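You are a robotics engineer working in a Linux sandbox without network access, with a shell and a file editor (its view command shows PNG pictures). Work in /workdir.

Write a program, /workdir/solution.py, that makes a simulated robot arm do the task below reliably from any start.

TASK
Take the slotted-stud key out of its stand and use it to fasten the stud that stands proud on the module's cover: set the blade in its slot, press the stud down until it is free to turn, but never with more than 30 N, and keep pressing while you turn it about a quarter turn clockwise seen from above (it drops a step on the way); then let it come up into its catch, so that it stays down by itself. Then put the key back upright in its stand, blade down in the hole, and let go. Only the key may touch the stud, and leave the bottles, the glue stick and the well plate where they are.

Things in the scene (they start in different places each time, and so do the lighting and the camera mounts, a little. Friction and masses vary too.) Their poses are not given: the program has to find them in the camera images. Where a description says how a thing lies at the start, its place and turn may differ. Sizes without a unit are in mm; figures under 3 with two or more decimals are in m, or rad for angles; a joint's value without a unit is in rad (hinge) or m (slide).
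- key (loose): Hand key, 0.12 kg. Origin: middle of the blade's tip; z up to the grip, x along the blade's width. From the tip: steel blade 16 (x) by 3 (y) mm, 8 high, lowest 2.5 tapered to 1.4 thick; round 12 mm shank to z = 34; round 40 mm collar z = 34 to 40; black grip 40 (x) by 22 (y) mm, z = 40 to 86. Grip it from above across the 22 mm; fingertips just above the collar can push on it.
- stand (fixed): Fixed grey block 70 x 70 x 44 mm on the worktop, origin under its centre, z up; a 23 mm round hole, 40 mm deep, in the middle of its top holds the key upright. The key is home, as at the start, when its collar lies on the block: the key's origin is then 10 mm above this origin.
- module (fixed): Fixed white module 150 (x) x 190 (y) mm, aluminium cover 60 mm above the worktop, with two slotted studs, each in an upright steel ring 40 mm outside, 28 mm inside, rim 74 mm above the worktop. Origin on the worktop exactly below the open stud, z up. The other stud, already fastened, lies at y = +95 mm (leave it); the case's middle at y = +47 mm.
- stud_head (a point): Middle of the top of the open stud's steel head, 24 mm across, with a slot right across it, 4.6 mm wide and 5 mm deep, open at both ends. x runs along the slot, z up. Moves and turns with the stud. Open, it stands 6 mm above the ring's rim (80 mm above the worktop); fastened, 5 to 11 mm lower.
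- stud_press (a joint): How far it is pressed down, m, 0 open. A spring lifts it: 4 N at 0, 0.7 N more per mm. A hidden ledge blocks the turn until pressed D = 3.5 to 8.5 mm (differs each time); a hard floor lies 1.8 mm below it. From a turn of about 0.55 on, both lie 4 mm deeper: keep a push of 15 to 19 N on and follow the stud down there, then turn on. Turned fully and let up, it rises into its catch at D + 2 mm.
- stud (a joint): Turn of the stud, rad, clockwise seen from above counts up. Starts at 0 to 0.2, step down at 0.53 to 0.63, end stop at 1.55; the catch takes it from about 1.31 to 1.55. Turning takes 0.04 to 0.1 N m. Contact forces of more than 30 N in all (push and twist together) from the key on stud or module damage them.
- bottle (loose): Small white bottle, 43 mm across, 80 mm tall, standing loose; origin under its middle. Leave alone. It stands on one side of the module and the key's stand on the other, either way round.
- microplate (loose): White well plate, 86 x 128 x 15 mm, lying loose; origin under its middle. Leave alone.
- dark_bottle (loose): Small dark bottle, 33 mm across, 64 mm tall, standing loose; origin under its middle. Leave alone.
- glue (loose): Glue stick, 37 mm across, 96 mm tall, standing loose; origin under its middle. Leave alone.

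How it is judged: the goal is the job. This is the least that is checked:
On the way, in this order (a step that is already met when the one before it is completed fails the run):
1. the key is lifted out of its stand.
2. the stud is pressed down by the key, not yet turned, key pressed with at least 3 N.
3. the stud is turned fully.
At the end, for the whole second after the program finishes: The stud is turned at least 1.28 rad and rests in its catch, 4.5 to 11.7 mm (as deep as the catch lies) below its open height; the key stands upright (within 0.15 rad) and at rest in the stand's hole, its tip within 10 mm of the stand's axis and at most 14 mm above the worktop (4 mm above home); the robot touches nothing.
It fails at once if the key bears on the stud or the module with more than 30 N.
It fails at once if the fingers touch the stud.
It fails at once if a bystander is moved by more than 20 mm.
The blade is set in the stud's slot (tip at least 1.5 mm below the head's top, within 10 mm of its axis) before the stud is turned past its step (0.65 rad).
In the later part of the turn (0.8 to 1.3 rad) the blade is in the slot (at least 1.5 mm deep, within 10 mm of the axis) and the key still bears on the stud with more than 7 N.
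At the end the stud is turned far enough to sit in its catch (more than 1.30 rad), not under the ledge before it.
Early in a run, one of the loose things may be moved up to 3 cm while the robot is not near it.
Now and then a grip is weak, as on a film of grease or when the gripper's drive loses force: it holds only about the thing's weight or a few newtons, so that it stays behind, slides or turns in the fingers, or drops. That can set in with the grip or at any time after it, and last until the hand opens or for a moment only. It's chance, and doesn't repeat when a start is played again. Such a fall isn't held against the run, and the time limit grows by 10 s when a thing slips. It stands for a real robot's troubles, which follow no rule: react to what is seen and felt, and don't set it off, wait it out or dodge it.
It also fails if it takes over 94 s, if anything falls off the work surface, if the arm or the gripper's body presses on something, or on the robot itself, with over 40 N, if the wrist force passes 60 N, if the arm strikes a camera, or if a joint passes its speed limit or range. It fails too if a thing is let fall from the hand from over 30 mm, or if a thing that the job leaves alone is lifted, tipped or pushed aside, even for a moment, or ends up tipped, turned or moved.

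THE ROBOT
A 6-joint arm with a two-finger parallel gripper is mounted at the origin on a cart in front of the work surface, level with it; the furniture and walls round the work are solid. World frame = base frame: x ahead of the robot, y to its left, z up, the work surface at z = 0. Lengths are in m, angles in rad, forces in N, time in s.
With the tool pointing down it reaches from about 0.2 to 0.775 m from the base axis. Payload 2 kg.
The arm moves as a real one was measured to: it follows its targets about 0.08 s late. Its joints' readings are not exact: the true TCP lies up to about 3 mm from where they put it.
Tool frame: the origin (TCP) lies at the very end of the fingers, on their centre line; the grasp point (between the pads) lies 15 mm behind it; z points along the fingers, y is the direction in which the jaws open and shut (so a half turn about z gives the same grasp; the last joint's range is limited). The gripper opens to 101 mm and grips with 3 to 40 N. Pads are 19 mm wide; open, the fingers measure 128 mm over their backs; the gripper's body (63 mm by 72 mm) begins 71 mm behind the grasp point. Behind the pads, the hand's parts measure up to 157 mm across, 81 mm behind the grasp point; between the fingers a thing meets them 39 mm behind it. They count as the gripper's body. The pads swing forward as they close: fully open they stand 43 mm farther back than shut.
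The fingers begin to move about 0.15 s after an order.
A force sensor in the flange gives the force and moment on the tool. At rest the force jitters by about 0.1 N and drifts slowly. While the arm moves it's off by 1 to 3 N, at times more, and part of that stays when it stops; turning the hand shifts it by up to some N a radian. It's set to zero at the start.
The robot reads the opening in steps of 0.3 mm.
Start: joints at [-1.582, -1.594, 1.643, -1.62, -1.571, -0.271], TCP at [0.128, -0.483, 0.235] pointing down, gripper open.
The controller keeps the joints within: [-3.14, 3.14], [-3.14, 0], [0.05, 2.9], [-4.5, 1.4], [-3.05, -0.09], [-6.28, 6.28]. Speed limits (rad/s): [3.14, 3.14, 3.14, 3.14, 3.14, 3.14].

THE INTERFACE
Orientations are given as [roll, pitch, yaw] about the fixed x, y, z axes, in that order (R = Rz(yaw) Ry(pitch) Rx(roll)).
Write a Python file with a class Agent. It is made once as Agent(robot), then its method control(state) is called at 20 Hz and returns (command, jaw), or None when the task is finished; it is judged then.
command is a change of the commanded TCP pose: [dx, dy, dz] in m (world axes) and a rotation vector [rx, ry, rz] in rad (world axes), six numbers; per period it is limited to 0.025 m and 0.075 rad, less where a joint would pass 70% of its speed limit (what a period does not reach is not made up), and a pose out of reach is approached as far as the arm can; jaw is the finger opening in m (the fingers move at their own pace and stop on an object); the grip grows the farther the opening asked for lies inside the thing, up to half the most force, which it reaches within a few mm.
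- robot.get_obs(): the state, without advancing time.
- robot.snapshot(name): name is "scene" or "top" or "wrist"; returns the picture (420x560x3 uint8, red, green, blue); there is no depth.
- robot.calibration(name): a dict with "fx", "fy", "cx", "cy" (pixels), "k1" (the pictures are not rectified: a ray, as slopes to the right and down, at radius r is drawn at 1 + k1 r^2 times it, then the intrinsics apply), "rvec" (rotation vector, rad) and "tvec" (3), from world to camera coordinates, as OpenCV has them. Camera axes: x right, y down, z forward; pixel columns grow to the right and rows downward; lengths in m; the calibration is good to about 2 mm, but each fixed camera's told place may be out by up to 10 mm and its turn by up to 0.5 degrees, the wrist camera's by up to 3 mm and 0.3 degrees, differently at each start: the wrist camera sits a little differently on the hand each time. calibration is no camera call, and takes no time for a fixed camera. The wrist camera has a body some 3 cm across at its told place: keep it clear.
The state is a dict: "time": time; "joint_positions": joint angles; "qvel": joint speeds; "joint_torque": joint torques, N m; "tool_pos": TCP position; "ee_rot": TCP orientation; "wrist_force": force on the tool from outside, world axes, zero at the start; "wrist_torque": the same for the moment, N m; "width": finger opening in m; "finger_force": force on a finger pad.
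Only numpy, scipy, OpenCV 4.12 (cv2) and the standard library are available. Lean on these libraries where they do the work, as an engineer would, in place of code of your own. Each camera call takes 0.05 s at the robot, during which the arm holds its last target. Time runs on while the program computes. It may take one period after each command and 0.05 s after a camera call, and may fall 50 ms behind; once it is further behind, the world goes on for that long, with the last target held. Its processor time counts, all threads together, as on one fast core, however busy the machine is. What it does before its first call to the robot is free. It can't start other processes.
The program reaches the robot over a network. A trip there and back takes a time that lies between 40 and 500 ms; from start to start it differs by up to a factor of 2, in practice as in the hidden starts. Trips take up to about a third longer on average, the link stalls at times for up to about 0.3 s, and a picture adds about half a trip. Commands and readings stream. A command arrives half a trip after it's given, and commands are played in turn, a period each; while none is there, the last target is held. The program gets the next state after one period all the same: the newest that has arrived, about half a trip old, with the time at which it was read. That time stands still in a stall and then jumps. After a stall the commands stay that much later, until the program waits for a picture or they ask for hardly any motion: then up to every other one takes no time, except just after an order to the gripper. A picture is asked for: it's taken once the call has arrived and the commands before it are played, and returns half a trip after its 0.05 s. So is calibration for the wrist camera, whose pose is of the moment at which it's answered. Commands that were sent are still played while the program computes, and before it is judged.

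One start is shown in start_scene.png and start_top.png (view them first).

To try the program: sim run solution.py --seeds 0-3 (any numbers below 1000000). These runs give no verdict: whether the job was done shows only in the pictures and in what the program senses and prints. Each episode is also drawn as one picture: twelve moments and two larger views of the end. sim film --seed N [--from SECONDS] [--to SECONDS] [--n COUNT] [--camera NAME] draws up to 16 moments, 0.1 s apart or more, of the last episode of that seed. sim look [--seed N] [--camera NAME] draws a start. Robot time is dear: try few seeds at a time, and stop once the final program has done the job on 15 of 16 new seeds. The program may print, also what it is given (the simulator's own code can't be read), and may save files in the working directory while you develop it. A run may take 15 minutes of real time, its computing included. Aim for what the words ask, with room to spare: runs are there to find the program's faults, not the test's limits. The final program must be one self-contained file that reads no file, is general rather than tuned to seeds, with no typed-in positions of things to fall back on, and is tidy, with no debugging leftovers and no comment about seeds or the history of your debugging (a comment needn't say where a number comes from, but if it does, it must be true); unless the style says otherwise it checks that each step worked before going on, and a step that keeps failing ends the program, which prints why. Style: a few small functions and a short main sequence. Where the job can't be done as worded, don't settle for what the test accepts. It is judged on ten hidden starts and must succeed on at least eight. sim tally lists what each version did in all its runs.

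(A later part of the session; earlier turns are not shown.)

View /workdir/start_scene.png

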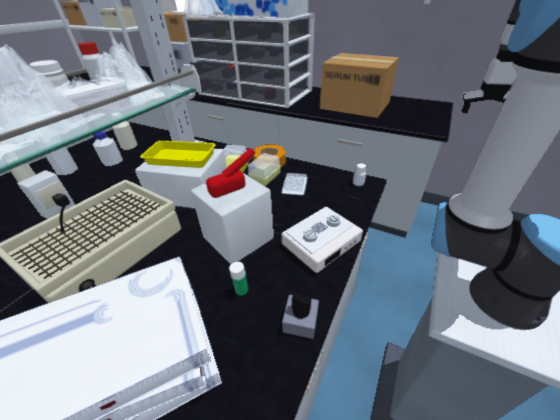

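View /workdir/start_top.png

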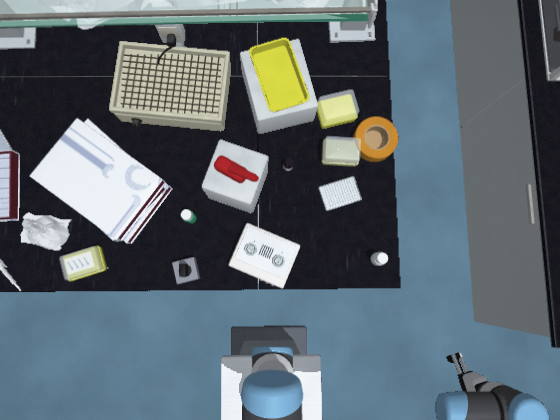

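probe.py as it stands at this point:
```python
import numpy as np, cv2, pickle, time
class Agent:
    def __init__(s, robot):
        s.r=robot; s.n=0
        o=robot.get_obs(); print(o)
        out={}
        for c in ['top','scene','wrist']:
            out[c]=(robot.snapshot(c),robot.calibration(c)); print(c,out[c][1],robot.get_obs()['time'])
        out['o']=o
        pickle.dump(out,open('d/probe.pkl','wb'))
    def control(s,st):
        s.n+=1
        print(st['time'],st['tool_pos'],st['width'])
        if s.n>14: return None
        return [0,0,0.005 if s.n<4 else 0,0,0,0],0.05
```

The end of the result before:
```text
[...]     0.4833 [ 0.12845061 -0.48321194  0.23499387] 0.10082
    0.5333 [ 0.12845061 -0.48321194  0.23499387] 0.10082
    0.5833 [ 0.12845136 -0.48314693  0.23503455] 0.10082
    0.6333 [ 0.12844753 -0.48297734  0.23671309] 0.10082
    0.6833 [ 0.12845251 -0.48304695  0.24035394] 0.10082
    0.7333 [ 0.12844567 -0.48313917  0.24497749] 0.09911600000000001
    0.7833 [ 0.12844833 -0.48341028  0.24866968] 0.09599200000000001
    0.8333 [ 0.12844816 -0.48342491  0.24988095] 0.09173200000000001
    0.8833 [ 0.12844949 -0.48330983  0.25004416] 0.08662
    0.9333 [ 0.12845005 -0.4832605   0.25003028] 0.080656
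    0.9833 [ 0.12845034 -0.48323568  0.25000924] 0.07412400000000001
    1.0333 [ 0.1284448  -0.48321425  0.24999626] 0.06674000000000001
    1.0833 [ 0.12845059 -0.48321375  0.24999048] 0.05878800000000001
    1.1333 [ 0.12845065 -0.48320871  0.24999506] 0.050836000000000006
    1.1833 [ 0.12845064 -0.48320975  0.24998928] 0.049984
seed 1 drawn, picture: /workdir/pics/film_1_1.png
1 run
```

```bash
cd /workdir; cat > a.py <<'E'
import pickle,numpy as np,cv2
from scipy.spatial.transform import Rotation as Ro
np.set_printoptions(precision=4,suppress=True)
d=pickle.load(open('d/probe.pkl','rb'))
o=d['o'];Rt=Ro.from_euler('xyz',o['ee_rot']).as_matrix()
for c in ['top','scene','wrist']:
    k=d[c][1];R=Ro.from_rotvec(k['rvec']).as_matrix();C=-R.T@k['tvec'];print(c,C,'\n',R.T)
print(Rt);print(Rt.T@(C-o['tool_pos']),'\n',Rt.T@R.T)
k=d['top'][1];K=np.array([[k['fx'],0,k['cx']],[0,k['fy'],k['cy']],[0,0,1]])
xs=np.arange(0.85,0.2,-0.001);ys=np.arange(0.55,-0.55,-0.001)
X,Y=np.meshgrid(xs,ys,indexing='ij');P=np.stack([X,Y,0*X+.05],-1)
uv=cv2.projectPoints(P.reshape(-1,3),k['rvec'],k['tvec'],K,np.array([k['k1'],0,0,0]))[0].reshape(*X.shape,2).astype('f4')
cv2.imwrite('m.png',cv2.remap(d['top'][0],uv,None,cv2.INTER_CUBIC)[...,::-1])
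E
python a.py
```

View /workdir/m.png

```text
top [0.4065 0.0129 1.5051] 
 [[-0.0191 -0.9933  0.114 ]
 [-0.9998  0.0188 -0.003 ]
 [ 0.0009 -0.114  -0.9935]]
scene [0.3194 0.5988 0.5993] 
 [[-0.8892 -0.2861  0.3571]
 [-0.4575  0.5652 -0.6865]
 [-0.0054 -0.7738 -0.6335]]
wrist [ 0.1611 -0.5746  0.4091] 
 [[-0.9664 -0.2341 -0.1063]
 [-0.2571  0.8781  0.4036]
 [-0.0012  0.4174 -0.9087]]
[[ 0.2569 -0.9664 -0.    ]
 [-0.9664 -0.2569 -0.    ]
 [ 0.      0.     -1.    ]]
[ 0.0967 -0.0081 -0.1741] 
 [[ 0.0002 -0.9087 -0.4174]
 [ 1.      0.0007 -0.001 ]
 [ 0.0012 -0.4174  0.9087]]
```

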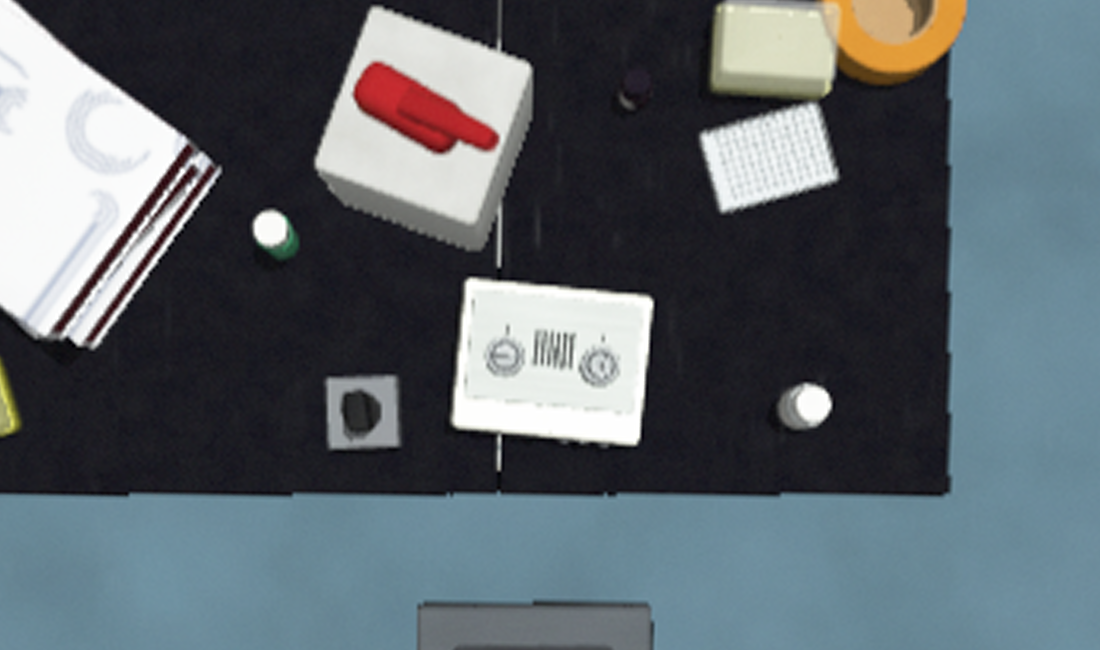

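```bash
cd /workdir; cat > probe.py <<'E'
import numpy as np, cv2, pickle, time
from scipy.spatial.transform import Rotation as Ro
def down(yaw): return Ro.from_euler('xyz',[np.pi,0,yaw])
class Agent:
    def __init__(s, robot):
        s.r=robot; s.st=robot.get_obs(); s.p=s.st['tool_pos'].copy(); s.yaw=s.st['ee_rot'][2]; s.jaw=.1
        s.g=s.main(); s.out=[]
    def control(s,st):
        s.st=st
        return next(s.g,None)
    def move(s,p,yaw):
        p=np.array(p);p0=s.p.copy();y0=s.yaw
        n=int(max(np.linalg.norm(p-p0)/.012,abs(yaw-y0)/.04,6))
        for i in range(1,n+1):
            u=(1-np.cos(np.pi*i/n))/2
            q=p0+u*(p-p0);y=y0+u*(yaw-y0)
            yield [*(q-s.p),0,0,y-s.yaw],s.jaw
            s.p=q;s.yaw=y
        for i in range(8): yield [0]*6,s.jaw
    def snap(s,c='wrist'):
        im=s.r.snapshot(c);k=s.r.calibration(c);o=s.r.get_obs()
        s.out.append((im,k,o,s.p.copy(),s.yaw));print(o['time'],o['tool_pos']-s.p,o['ee_rot'],s.yaw,o['wrist_force'],o['width'],o['finger_force'])
    def main(s):
        s.snap('top');s.snap('scene')
        yield from s.move([.4,-.25,.3],-2)
        stud=np.array([.484,-.05])
        for yaw,z in [(-np.pi/2,.15),(-np.pi,.15),(-np.pi,.11),(-1.5*np.pi,.11),(-np.pi,.2)]:
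            yield from s.move([*stud,z],yaw); s.snap()
        for yaw,z in [(-np.pi,.16),(-np.pi,.11),(-1.5*np.pi,.11)]:
            yield from s.move([.437,.188,z],yaw); s.snap()
        pickle.dump(s.out,open('d/probe2.pkl','wb'))
E
sim run probe.py --seeds 1; cat > a.py <<'E'
import pickle,numpy as np,cv2
from scipy.spatial.transform import Rotation as Ro
np.set_printoptions(precision=5,suppress=True)
d=pickle.load(open('d/probe2.pkl','rb'))
for im,k,o,p,y in d[2:]:
    Rt=Ro.from_euler('xyz',o['ee_rot']);R=Ro.from_rotvec(k['rvec']);C=-R.inv().apply(k['tvec'])
    print(Rt.inv().apply(C-o['tool_pos']),(R*Rt).as_rotvec())
im=[x[0][...,::-1] for x in d[1:]]
cv2.imwrite('m.png',np.vstack([np.hstack(im[i:i+3]) for i in (0,3,6)]))
E
python a.py
```

View /workdir/m.png

```text
seed 1: ran (18.98 s)
  peaks (forces smoothed over 0.04 s; joint_speed as a share of its limit): {'wrist_N': 1.94, 'joint_speed': 0.48}
  printed:
    0.1083 [0. 0. 0.] [ 3.14158813e+00 -2.55450898e-06 -1.31100000e+00] -1.3110000000009703 [ 0.20535634 -0.10461503  0.02824983] 0.10082 0.0
    0.2667 [0. 0. 0.] [ 3.14158813e+00 -2.55450898e-06 -1.31100000e+00] -1.3110000000009703 [-0.06708761  0.08491302  0.01824311] 0.10082 0.0
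    3.8583 [-1.07459210e-06  1.14654864e-06 -3.90142080e-06] [ 3.14158356e+00 -3.04912237e-07 -1.57078800e+00] -1.5707963267948966 [-0.62163978 -0.03725375  0.20065388] 0.099968 0.0
    6.4417 [-3.81950527e-08 -1.00600169e-06  1.71170632e-06] [3.14158630e+00 6.51210471e-06 3.14158531e+00] -3.141592653589793 [-6.53341772  1.87714596  0.15026579] 0.099968 0.0
    7.3583 [-1.42493424e-06 -4.76172421e-06  1.26909701e-06] [-3.14158788e+00  2.03944088e-06  3.14158531e+00] -3.141592653589793 [-5.73268134  1.68513363  0.60744165] 0.099968 0.0
    9.9333 [-5.25582173e-06  1.08977936e-06 -4.30366772e-06] [-3.14158803e+00 -1.08304096e-05  1.57079731e+00] -4.71238898038469 [-3.50174051  7.370105    0.43775735] 0.099968 0.0
    12.5167 [-1.64855245e-06 -3.59164204e-07 -8.94754583e-07] [ 3.14158182e+00 -4.62321200e-06  3.14158531e+00] -3.141592653589793 [-5.91795911  1.76942015 -0.14689745] 0.099968 0.0
    14.15 [-4.44003070e-06  2.56580312e-06 -3.35715190e-06] [ 3.14158539e+00 -9.26901831e-06 -3.14158800e+00] -3.141592653589793 [-5.72103112  1.93017291 -0.27769484] 0.099968 0.0
    15.075 [9.18351084e-07 3.21589296e-06 1.17611838e-06] [ 3.14158395e+00  2.64363731e-06 -3.14158800e+00] -3.141592653589793 [-5.844296    2.32108363  0.41767091] 0.099968 0.0
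    17.65 [-3.20198072e-07 -9.65679299e-07 -3.19696551e-06] [3.14158856e+00 3.20407408e-06 1.57079731e+00] -4.71238898038469 [-3.87784578  7.43174581  0.32995365] 0.099968 0.0
seed 1 drawn, picture: /workdir/pics/film_2_1.png
1 run
[ 0.09673 -0.00812 -0.17413] [ 0.33679  0.33853 -1.54384]
[ 0.09673 -0.00812 -0.17413] [ 0.33679  0.33852 -1.54383]
[ 0.09673 -0.00812 -0.17413] [ 0.3368   0.33851 -1.54383]
[ 0.09673 -0.00812 -0.17413] [ 0.33681  0.33853 -1.54384]
[ 0.09673 -0.00812 -0.17413] [ 0.33679  0.33853 -1.54383]
[ 0.09673 -0.00812 -0.17413] [ 0.33679  0.33853 -1.54384]
[ 0.09673 -0.00812 -0.17413] [ 0.33678  0.33852 -1.54384]
[ 0.09673 -0.00812 -0.17413] [ 0.33679  0.33852 -1.54384]
```

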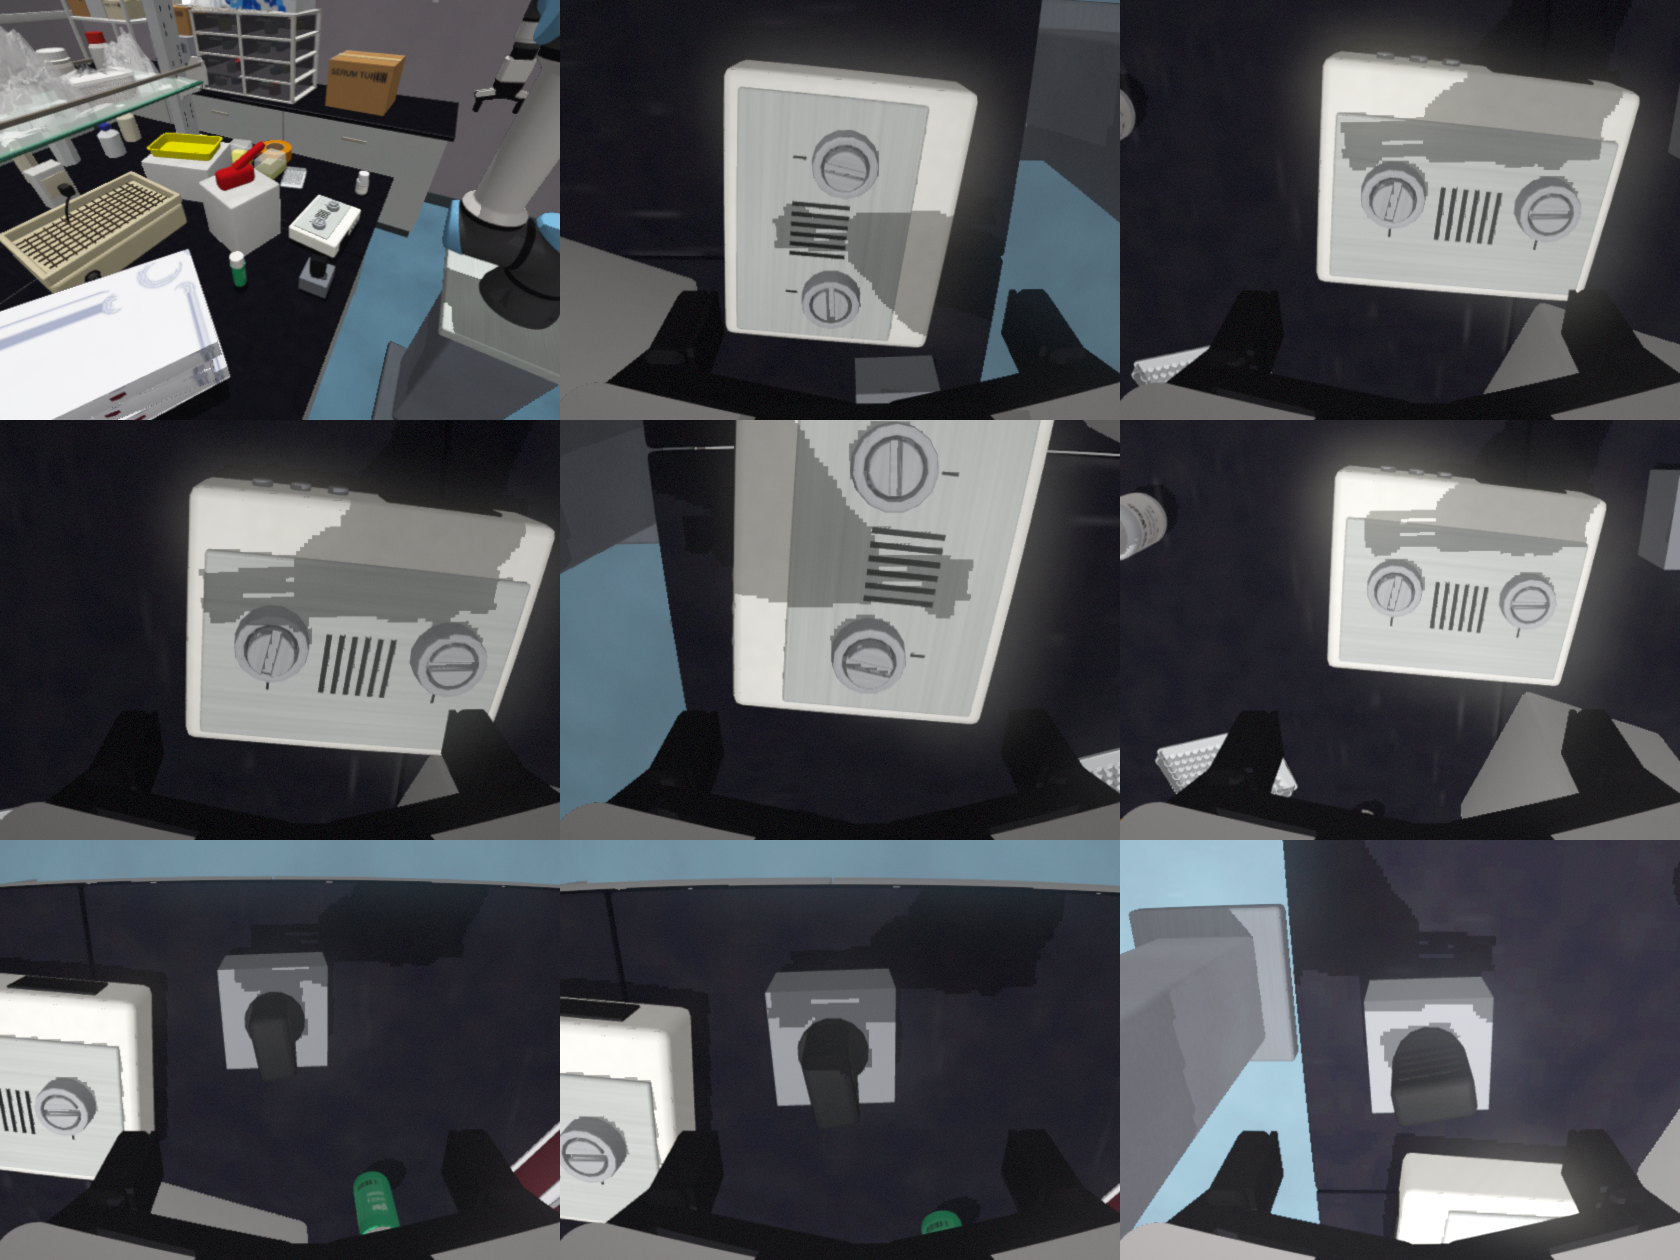

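```bash
cd /workdir; cat > u.py <<'E'
import pickle,numpy as np,cv2
from scipy.spatial.transform import Rotation as Ro
np.set_printoptions(precision=4,suppress=True,linewidth=150)
def proj(k,P):
    K=np.array([[k['fx'],0,k['cx']],[0,k['fy'],k['cy']],[0,0,1]])
    return cv2.projectPoints(P.reshape(-1,3),k['rvec'],k['tvec'],K,np.array([k['k1'],0,0,0]))[0].reshape(*P.shape[:-1],2).astype('f4')
def ortho(im,k,c,z,h,res):
    a=np.arange(h,-h,-res);X,Y=np.meshgrid(c[0]+a,c[1]+a,indexing='ij')
    return cv2.remap(im,proj(k,np.stack([X,Y,0*X+z],-1)),None,cv2.INTER_CUBIC)
E
cat > a.py <<'E'
from u import *
d=pickle.load(open('d/probe2.pkl','rb'))
r=[ortho(im,k,(.484,-.05),.08,.04,.0002) for im,k,*_ in d[2:7]]
r=[np.clip((x.astype(float)-60)*1.7,0,255).astype('u1') for x in r]
r+=[(255*(ortho(im,k,(.437,.188),.05,.07,.00035)[:400,:400]/255)**.5).astype('u1') for im,k,*_ in d[7:]]
r=[x[:400,:400,::-1] for x in r]
cv2.imwrite('m.png',np.vstack([np.hstack(r[:4]),np.hstack(r[4:])]))
E
python a.py
```

View /workdir/m.png

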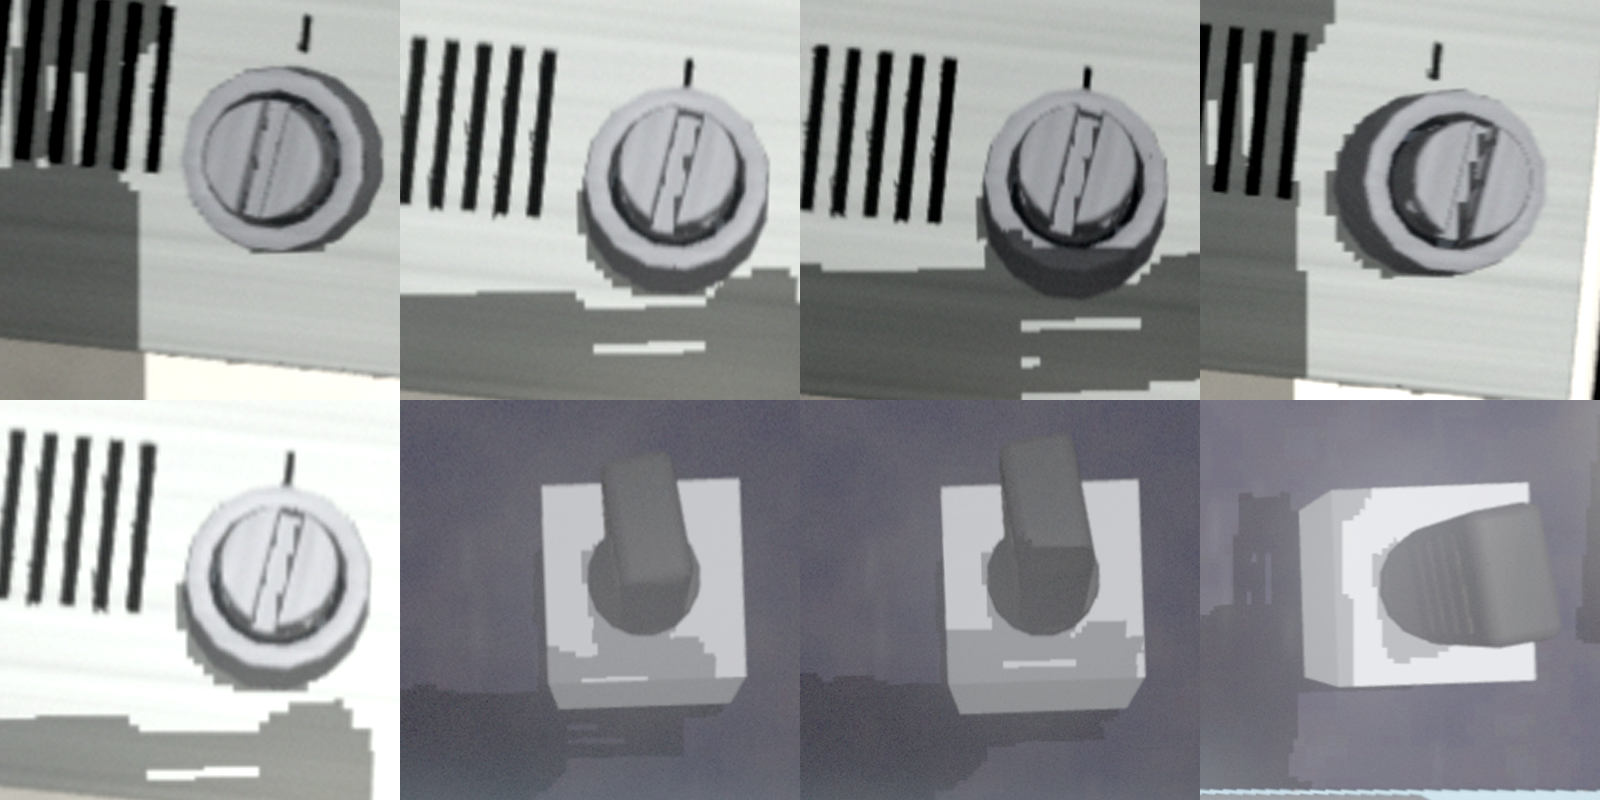

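```bash
cd /workdir; cat > vis.py <<'E'
import cv2, numpy as np
from scipy.spatial.transform import Rotation
cv2.setNumThreads(1)
MM=1e-3
def disc(diameter, *heights, y=0):
    a = np.linspace(0, 2 * np.pi, 48, endpoint=False)
    return MM * np.array([[diameter / 2 * np.cos(t), y + diameter / 2 * np.sin(t), z] for t in a for z in heights])
def box(length, width, *heights):
    return MM * np.array([[i * length / 2, j * width / 2, z] for i in (-1, 1) for j in (-1, 1) for z in heights])
MODULE = [(box(150, 190, 0), 1), (disc(40, 14, y=47.5), .4), (disc(40, 14, y=-47.5), .4)]
STAND = [(box(70, 70, 0), 1)]
STAND_KEY = STAND+[(disc(40,6),0),(box(38,21,6,50),0)]
KEY = [(disc(40, -6, 0), 1), (box(39, 21, 0, 45), 1)]
STUD = [(disc(40,-20,-6),.3),(disc(40, -6), 1), (disc(28, -6), .3),(disc(24,-6,0),.3), (disc(24, 0), 1), (box(23.5, 4.6, 0), .3)]
def edges(grey, floor):
    grey = cv2.GaussianBlur(grey, (0, 0), 0.8)
    gx, gy = cv2.Sobel(grey, cv2.CV_32F, 1, 0) / 8, cv2.Sobel(grey, cv2.CV_32F, 0, 1) / 8
    return np.dstack([gx * gx - gy * gy, 2 * gx * gy]) / (gx * gx + gy * gy + floor ** 2)[..., None]
class View:
    def __init__(s,im,k):
        s.grey=np.log(cv2.cvtColor(im,cv2.COLOR_RGB2GRAY).astype('f4')+20)
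        s.K=np.array([[k['fx'],0,k['cx']],[0,k['fy'],k['cy']],[0,0,1]]);s.d=np.array([k['k1'],0,0,0])
        s.R=Rotation.from_rotvec(k['rvec']).as_matrix();s.eye=-s.R.T@k['tvec']
    def flat(s,c,half,res):
        corner=c-res*np.array([half,half,0])
        H=s.R@np.column_stack([[res,0,0],[0,res,0],corner-s.eye])
        m=cv2.initUndistortRectifyMap(s.K,s.d,np.linalg.inv(H),np.eye(3),(2*half+1,)*2,cv2.CV_32FC1)
        return cv2.remap(s.grey,*m,cv2.INTER_LINEAR,borderMode=cv2.BORDER_REPLICATE)
def draw(model,eye,yaw,half,res):
    im=np.zeros((3*(2*half+1),)*2,'u1')
    for pts,shade in model:
        p=Rotation.from_euler('z',yaw).apply(pts)
        p=eye[:2]+(p[:,:2]-eye[:2])*eye[2]/(eye[2]-p[:,2:])
        px=np.round(16*(3*(p/res+half)+1)).astype('i4')
        cv2.fillConvexPoly(im,cv2.convexHull(px),int(255*shade),cv2.LINE_8,4)
    return cv2.resize(im,(2*half+1,)*2,interpolation=cv2.INTER_AREA).astype('f4')/255
def locate(view,model,guess,reach,res,yaws,size,floor=.02,dbg=None):
    half=int(size/res);n=int(reach/res)
    fl=view.flat(guess,half+n,res)
    seen=edges(fl,floor)
    best=(-9,)
    for yaw in yaws:
        t=edges(draw(model,view.eye-guess,yaw,half,res),.15)
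        sc=cv2.matchTemplate(seen,t,cv2.TM_CCORR)/np.hypot(t[...,0],t[...,1]).sum()
        _,v,_,at=cv2.minMaxLoc(sc)
        if v>best[0]: best=(v,guess+res*np.array([at[0]-n,at[1]-n,0]),yaw)
    if dbg is not None:
        f=view.flat(best[1],half,res);f=cv2.normalize(f,None,0,255,cv2.NORM_MINMAX).astype('u1')
        f=cv2.cvtColor(cv2.resize(f,(400,400),interpolation=cv2.INTER_CUBIC),cv2.COLOR_GRAY2BGR)
        t=cv2.resize(draw(model,view.eye-best[1],best[2],half,res),(400,400),interpolation=cv2.INTER_CUBIC)
        f[cv2.Canny((np.clip(t,0,1)*255).astype('u1'),20,40)>0]=(0,0,255);dbg.append(f)
    return best
def sheet(r,n=4,name='m.png'):
    r=r+[r[0]*0]*(-len(r)%n);cv2.imwrite(name,np.vstack([np.hstack(r[i:i+n]) for i in range(0,len(r),n)]))
E
cat > a.py <<'E'
from u import *
from vis import *
import time
d=pickle.load(open('d/probe2.pkl','rb'))
D=[]
for im,k,*_ in d[2:7]:
    v=View(im,k);t=time.time()
    b=locate(v,STUD,np.array([.484,-.05,.08]),.02,.0005,np.arange(-1.57,1.57,.1),.03)
    b=locate(v,STUD,b[1],.001,.0002,b[2]+np.arange(-.12,.12,.02),.03,dbg=D);print(b,time.time()-t)
for im,k,*_ in d[7:]:
    v=View(im,k);t=time.time()
    b=locate(v,KEY,np.array([.437,.188,.05]),.02,.001,np.arange(-1.57,1.57,.1),.06)
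    b=locate(v,KEY,b[1],.002,.0003,b[2]+np.arange(-.12,.12,.02),.06,dbg=D);print(b,time.time()-t)
    b=locate(v,STAND,np.array([.437,.188,.044]),.02,.0005,np.arange(-.78,.78,.03),.06);print(b)
k=d[0][1]
for f in ['start_top.png']+[f'pics/look_{i}.png' for i in range(1,7)]:
    v=View(cv2.imread(f)[...,::-1],k);t=time.time()
    print(locate(v,MODULE,np.array([.3,0,.06]),.5,.004,np.arange(-1.57,1.57,.08),.13,.1,dbg=D),
    locate(v,STAND_KEY,np.array([.3,0,.044]),.5,.004,np.arange(-.78,.78,.15),.06,.1,dbg=D),time.time()-t)
sheet([cv2.resize(x,(300,300)) for x in D],6)
# height of the box and stapler
def ray(k,uv):
    v=View(d[0][0],k);p=cv2.undistortPoints(np.array([[uv]],float),v.K,v.d)[0,0];r=v.R.T@[*p,1];return v.eye,r/np.linalg.norm(r)
for a,b in [((260,166),(263,164)),((233,191),(246,203))]:
    (e1,r1),(e2,r2)=ray(d[0][1],a),ray(d[1][1],b);t=np.linalg.lstsq(np.c_[r1,-r2],e2-e1)[0];print(e1+t[0]*r1,e2+t[1]*r2)
E
python a.py
```

View /workdir/m.png

```text
(0.4255312979221344, array([ 0.4922, -0.0625,  0.08  ]), np.float64(-0.3299999999999989)) 0.21571731567382812
(0.3943544030189514, array([ 0.489 , -0.0654,  0.08  ]), np.float64(-0.2499999999999988)) 0.18973278999328613
(0.3709557056427002, array([ 0.4888, -0.0651,  0.08  ]), np.float64(-0.2499999999999988)) 0.1840672492980957
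(0.44857683777809143, array([ 0.4882, -0.0649,  0.08  ]), np.float64(-0.2699999999999989)) 0.1883831024169922
(0.39841264486312866, array([ 0.4905, -0.0658,  0.08  ]), np.float64(-0.2499999999999988)) 0.19262099266052246
(0.6687539219856262, array([0.446 , 0.1729, 0.05  ]), np.float64(0.2100000000000015)) 0.21519231796264648
(0.7639089822769165, array([0.4455, 0.1725, 0.044 ]), np.float64(0.030000000000000693))
(0.6388715505599976, array([0.4463, 0.1732, 0.05  ]), np.float64(0.1900000000000015)) 0.2043156623840332
(0.7146556973457336, array([0.446, 0.173, 0.044]), np.float64(0.030000000000000693))
(0.6161383986473083, array([0.4425, 0.173 , 0.05  ]), np.float64(0.11000000000000154)) 0.21019291877746582
(0.639496386051178, array([0.443, 0.174, 0.044]), np.float64(0.030000000000000693))
(0.6834072470664978, array([0.424, 0.044, 0.06 ]), np.float64(-0.44999999999999907)) (0.7500501871109009, array([0.384, 0.296, 0.044]), np.float64(0.27000000000000024)) 0.328113317489624
(0.7222233414649963, array([0.488, 0.   , 0.06 ]), np.float64(-0.12999999999999878)) (0.7717872858047485, array([0.44 , 0.188, 0.044]), np.float64(-0.029999999999999916)) 0.329892635345459
(0.6871421933174133, array([ 0.544, -0.052,  0.06 ]), np.float64(-0.369999999999999)) (0.7389845848083496, array([ 0.512, -0.32 ,  0.044]), np.float64(-0.32999999999999996)) 0.32885122299194336
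(0.7186628580093384, array([ 0.58 , -0.068,  0.06 ]), np.float64(-0.6099999999999992)) (0.7716719508171082, array([0.5  , 0.204, 0.044]), np.float64(-0.32999999999999996)) 0.3115823268890381
(0.6861404776573181, array([0.484, 0.028, 0.06 ]), np.float64(-0.20999999999999885)) (0.7798413038253784, array([0.436, 0.304, 0.044]), np.float64(0.42000000000000015)) 0.3107931613922119
(0.5778460502624512, array([0.532, 0.032, 0.06 ]), np.float64(-0.20999999999999885)) (0.7668129801750183, array([ 0.48 , -0.352,  0.044]), np.float64(-0.32999999999999996)) 0.31893301010131836
(0.6164668798446655, array([0.516, 0.   , 0.06 ]), np.float64(-0.12999999999999878)) (0.6931233406066895, array([ 0.38 , -0.28 ,  0.044]), np.float64(0.27000000000000024)) 0.31052350997924805
[0.6761 0.0479 0.2173] [0.6724 0.0461 0.2165]
[0.6146 0.1312 0.1566] [0.6595 0.1567 0.1657]
```

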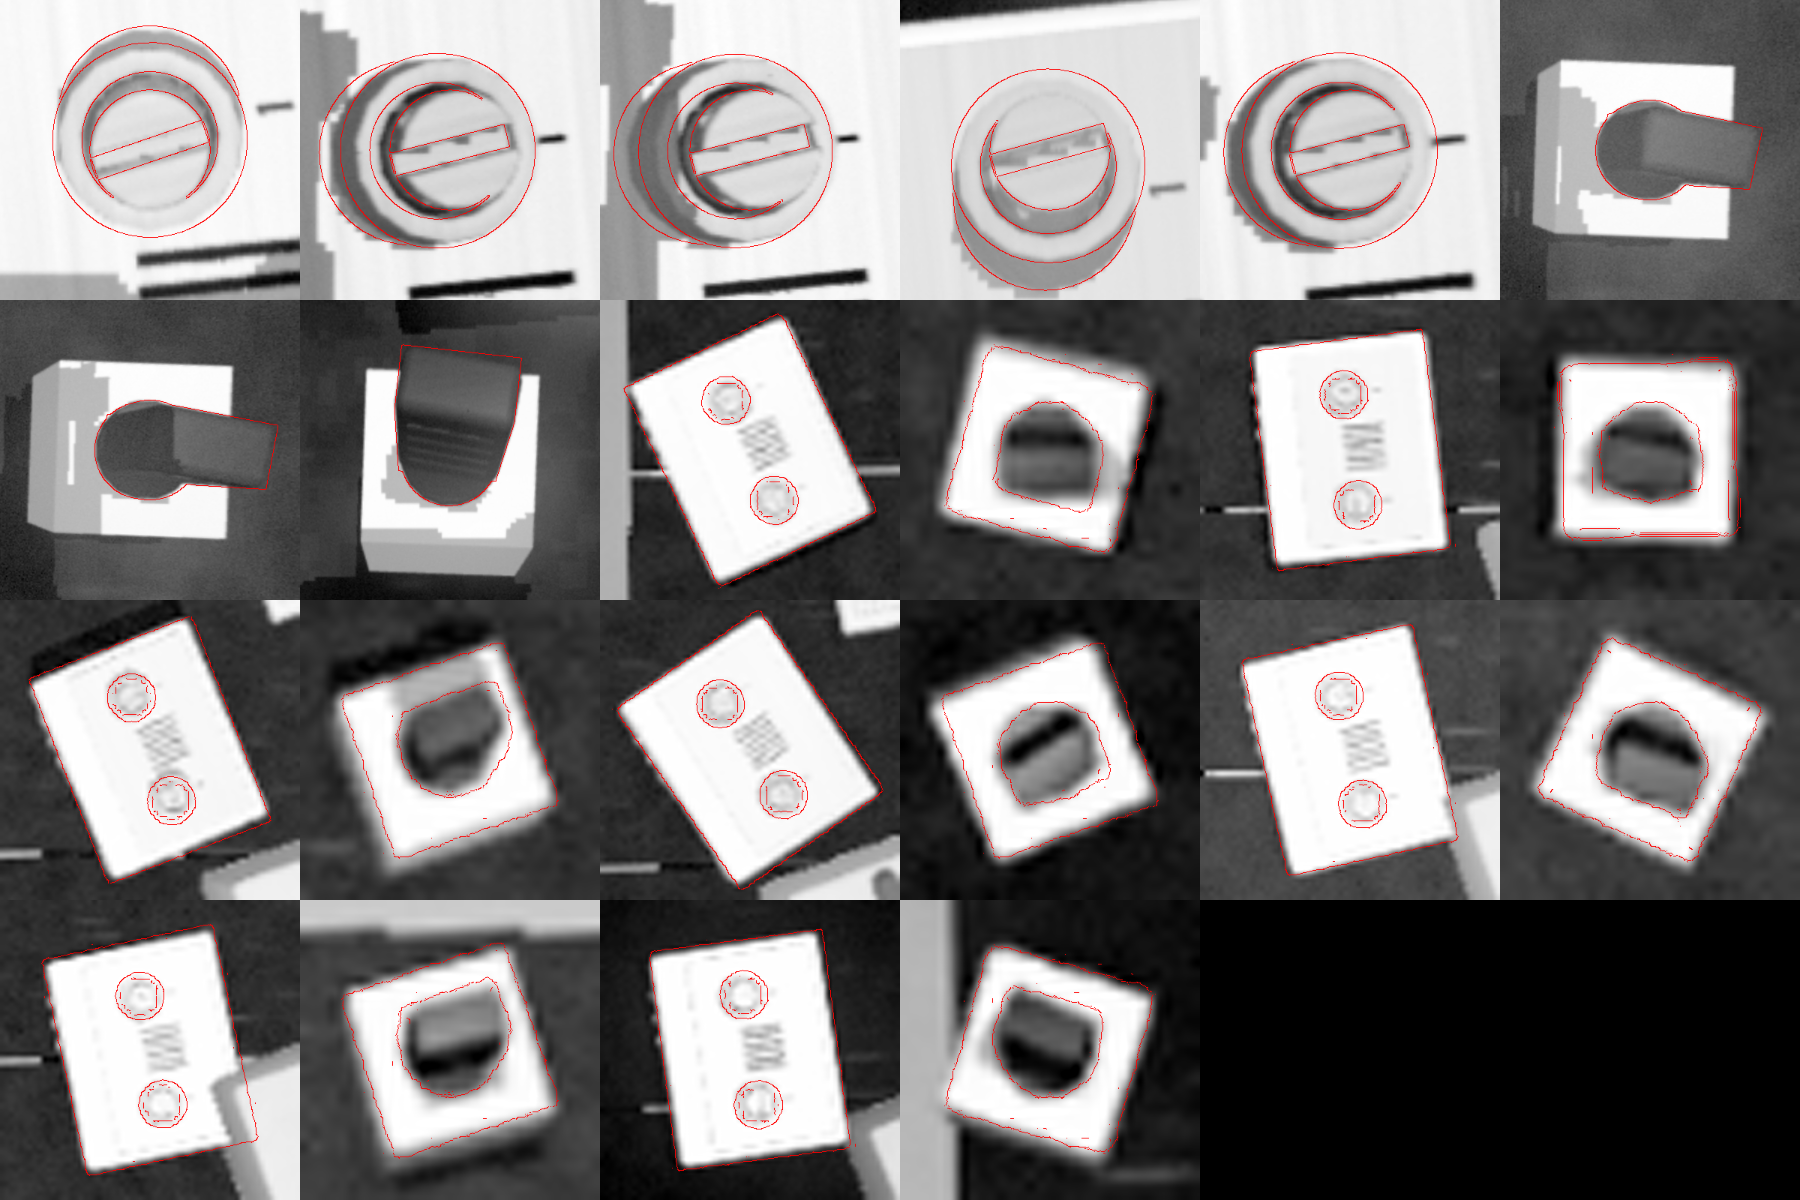

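```bash
cd /workdir; cat > a.py <<'E'
from u import *
from vis import *
d=pickle.load(open('d/probe2.pkl','rb'))
D=[]
S2=[(disc(39.5,-20,-6),.3),(disc(39.5, -6), 1), (disc(28, -6), .3),(disc(24,-6,0),.3), (disc(24, 0), 1)]
for im,k,*_ in d[2:7]:
    v=View(im,k)
    for z in [.072,.076,.08,.084]:
        b=locate(v,S2,np.array([.484,-.05,z]),.025,.0005,[0],.03)
        b=locate(v,S2,b[1],.001,.00015,[0],.03,dbg=D if z==.08 else None);print(b[:2])
    print()
    f=v.flat(np.array([.489,-.065,.08]),200,.00015);D.append(cv2.cvtColor(cv2.normalize(np.exp(f[:400,:400]),None,0,255,cv2.NORM_MINMAX).astype('u1'),cv2.COLOR_GRAY2BGR))
sheet(D,4)
for im,k,*_ in d[7:]:
    v=View(im,k)
    for z in [.04,.044,.048]:
        b=locate(v,STAND,np.array([.445,.173,z]),.007,.0002,[.03],.05);print(b[:2])
E
python a.py
```

View /workdir/m.png

```text
(0.5187082886695862, array([ 0.4923, -0.06  ,  0.072 ]))
(0.4958075284957886, array([ 0.4923, -0.061 ,  0.076 ]))
(0.45685845613479614, array([ 0.4924, -0.0621,  0.08  ]))
(0.3610288202762604, array([ 0.4921, -0.0656,  0.084 ]))

(0.49477165937423706, array([ 0.4941, -0.0657,  0.072 ]))
(0.46098244190216064, array([ 0.4928, -0.0655,  0.076 ]))
(0.36571168899536133, array([ 0.4865, -0.0645,  0.08  ]))
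(0.34608983993530273, array([ 0.4854, -0.064 ,  0.084 ]))

(0.4601818323135376, array([ 0.4946, -0.0655,  0.072 ]))
(0.42323434352874756, array([ 0.4929, -0.0655,  0.076 ]))
(0.33250173926353455, array([ 0.4865, -0.0644,  0.08  ]))
(0.31559282541275024, array([ 0.485, -0.064,  0.084]))

(0.498749703168869, array([ 0.4886, -0.0683,  0.072 ]))
(0.4775744080543518, array([ 0.4883, -0.0664,  0.076 ]))
(0.4471639394760132, array([ 0.4881, -0.0648,  0.08  ]))
(0.3458012640476227, array([ 0.4879, -0.0575,  0.084 ]))

(0.45562294125556946, array([ 0.4936, -0.0658,  0.072 ]))
(0.42817845940589905, array([ 0.4924, -0.0657,  0.076 ]))
(0.39576101303100586, array([ 0.4914, -0.0655,  0.08  ]))
(0.29321539402008057, array([ 0.4889, -0.0655,  0.084 ]))

(0.5176883339881897, array([0.4482, 0.1726, 0.04  ]))
(0.7168092727661133, array([0.4456, 0.1726, 0.044 ]))
(0.7653735876083374, array([0.4446, 0.1728, 0.048 ]))
(0.3606751263141632, array([0.449, 0.174, 0.04 ]))
(0.6253853440284729, array([0.4458, 0.1728, 0.044 ]))
(0.7049439549446106, array([0.4446, 0.173 , 0.048 ]))
(0.3535085916519165, array([0.442, 0.17 , 0.04 ]))
(0.555183470249176, array([0.4428, 0.174 , 0.044 ]))
(0.6166954040527344, array([0.4426, 0.1754, 0.048 ]))
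```

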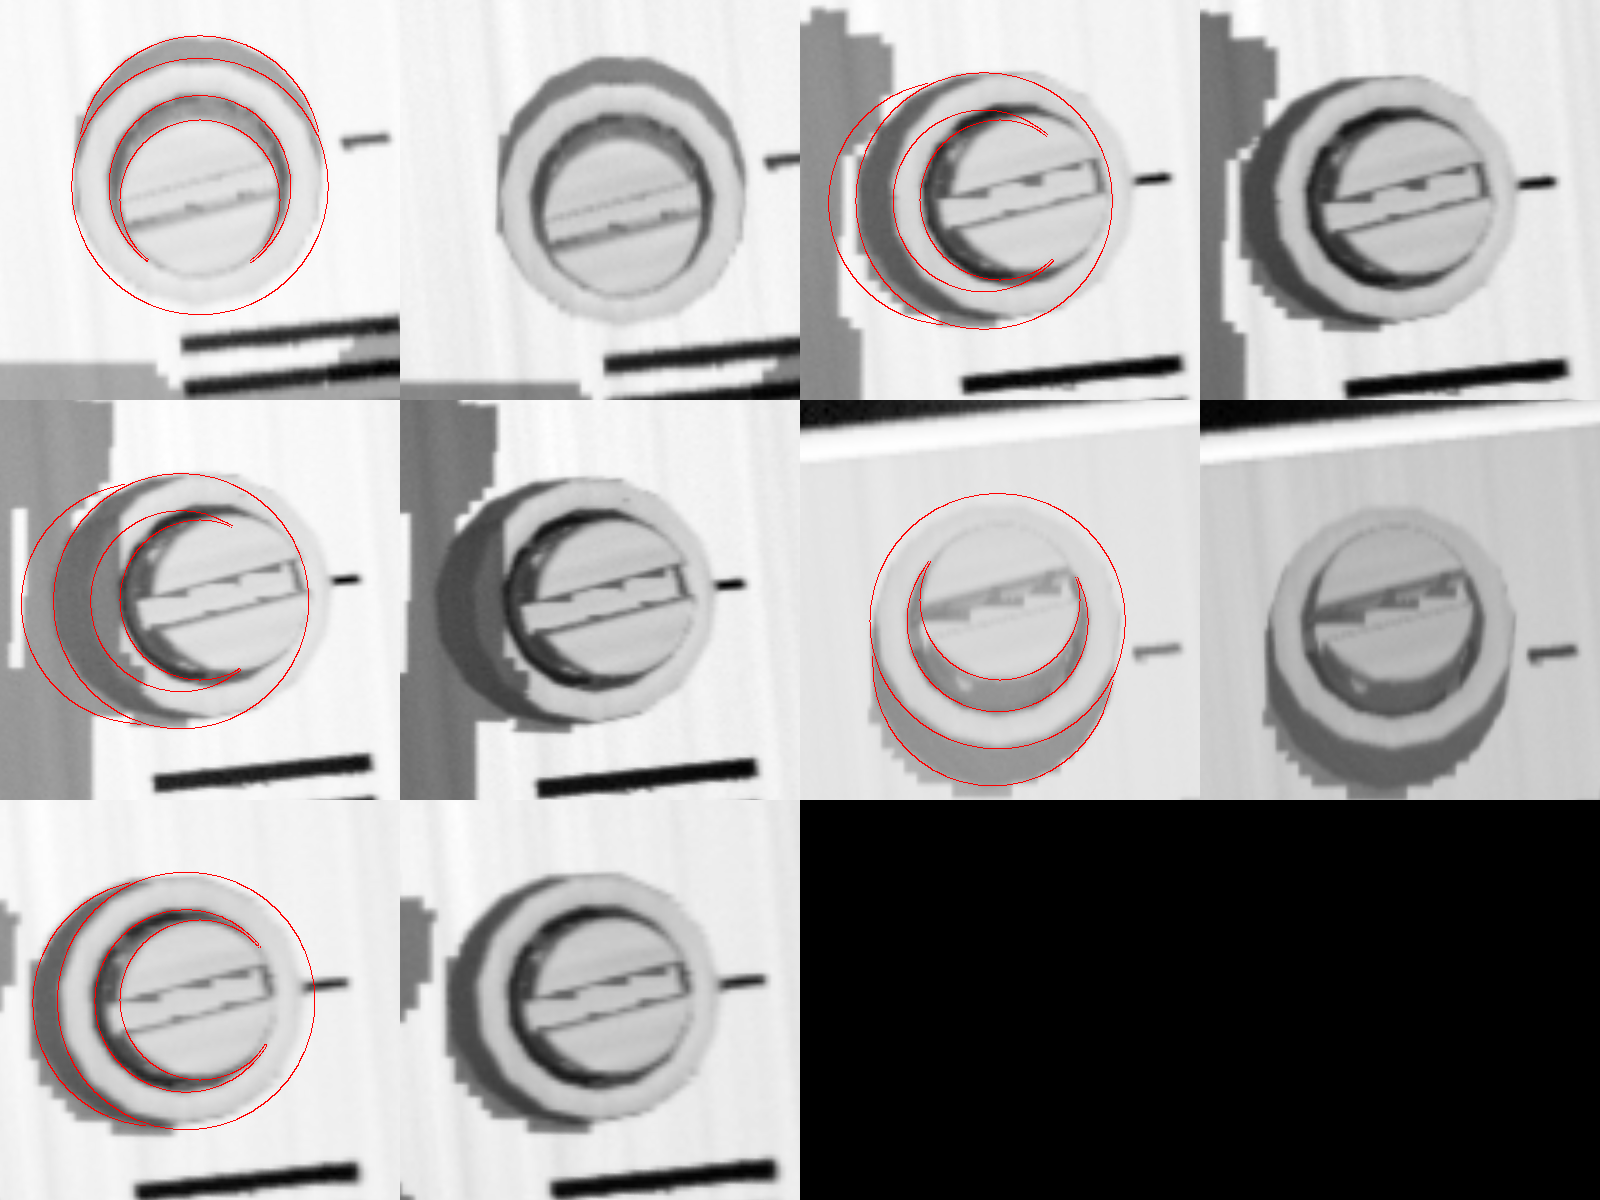

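```bash
cd /workdir; python - <<'E'
s=open('vis.py').read()
s=s.replace("return np.dstack([gx * gx - gy * gy, 2 * gx * gy]) / (gx * gx + gy * gy + floor ** 2)[..., None]","return np.dstack([gx,gy]) / np.sqrt(gx * gx + gy * gy + floor ** 2)[..., None]")
s=s.replace("im=np.zeros((3*(2*half+1),)*2,'u1')","im=np.full((3*(2*half+1),)*2,255*(model[0][1]<.5),'u1')")
s=s.replace("KEY = [(disc(40, -6, 0), 1), (box(39, 21, 0, 45), 1)]","KEY = [(disc(40, -6, 0), 0), (box(39, 21, 0, 45), 0)]")
open('vis.py','w').write(s)
E
cat > a.py <<'E'
from u import *
from vis import *
d=pickle.load(open('d/probe2.pkl','rb'))
V=[View(im,k) for im,k,*_ in d[2:7]]
def mod(o,i,h,rim,base,w): return [(disc(o,base,rim),.3),(disc(o, rim), 1), (disc(i, rim), .3),(disc(h,rim,0),.3), (disc(h, 0), 1),(box(23.5,w,0),.3),(box(24,w-1.4,0),.8)]
def ev(p,D=None):
    r=[locate(v,mod(*p),np.array([.490,-.064,.082]),.005,.00025,[-.25],.03,dbg=D) for v in V]
    return np.mean([x[0] for x in r]),r
p=[38,28,24,-6,-20,4.6]
for it in range(2):
  for j in range(6):
    c=[(ev(p[:j]+[p[j]+e]+p[j+1:])[0],p[j]+e) for e in (-1,-.5,0,.5,1)];p[j]=max(c)[1]
  print(p,max(c))
D=[]
for x in ev(p,D)[1]: print(x)
for v in V: print(locate(v,mod(*p),np.array([.490,-.064,.082]),.005,.00025,np.arange(-.5,0,.015),.03))
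for im,k,*_ in d[7:]:
    v=View(im,k)
    b=locate(v,KEY,np.array([.437,.188,.052]),.02,.001,np.arange(-1.57,1.57,.1),.06)
    b=locate(v,KEY,b[1],.002,.0003,b[2]+np.arange(-.12,.12,.02),.06,dbg=D);print(b)
sheet(D,4)
E
python a.py
```

View /workdir/m.png

```text
[38, 27.5, 23, -5.5, -20.5, 5.1] (np.float64(0.7873918294906617), 5.1)
[37.5, 28.0, 23, -5.5, -21.0, 5.1] (np.float64(0.7926129460334778), 5.1)
(0.7932978272438049, array([ 0.4922, -0.0633,  0.082 ]), -0.25)
(0.8195860385894775, array([ 0.49  , -0.0653,  0.082 ]), -0.25)
(0.7873571515083313, array([ 0.4902, -0.0653,  0.082 ]), -0.25)
(0.7637403011322021, array([ 0.488, -0.063,  0.082]), -0.25)
(0.799083411693573, array([ 0.49  , -0.0655,  0.082 ]), -0.25)
(0.793082058429718, array([ 0.4922, -0.0633,  0.082 ]), np.float64(-0.24499999999999977))
(0.8212301731109619, array([ 0.49  , -0.0653,  0.082 ]), np.float64(-0.2599999999999998))
(0.7860841155052185, array([ 0.4902, -0.0653,  0.082 ]), np.float64(-0.2599999999999998))
(0.7656530737876892, array([ 0.488, -0.063,  0.082]), np.float64(-0.2599999999999998))
(0.7989295125007629, array([ 0.49  , -0.0655,  0.082 ]), np.float64(-0.24499999999999977))
(0.502949059009552, array([0.4457, 0.173 , 0.052 ]), np.float64(0.010000000000001313))
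(0.4818730354309082, array([0.4458, 0.173 , 0.052 ]), np.float64(-0.2499999999999988))
(0.5081875324249268, array([0.4433, 0.174 , 0.052 ]), np.float64(-0.5899999999999991))
```

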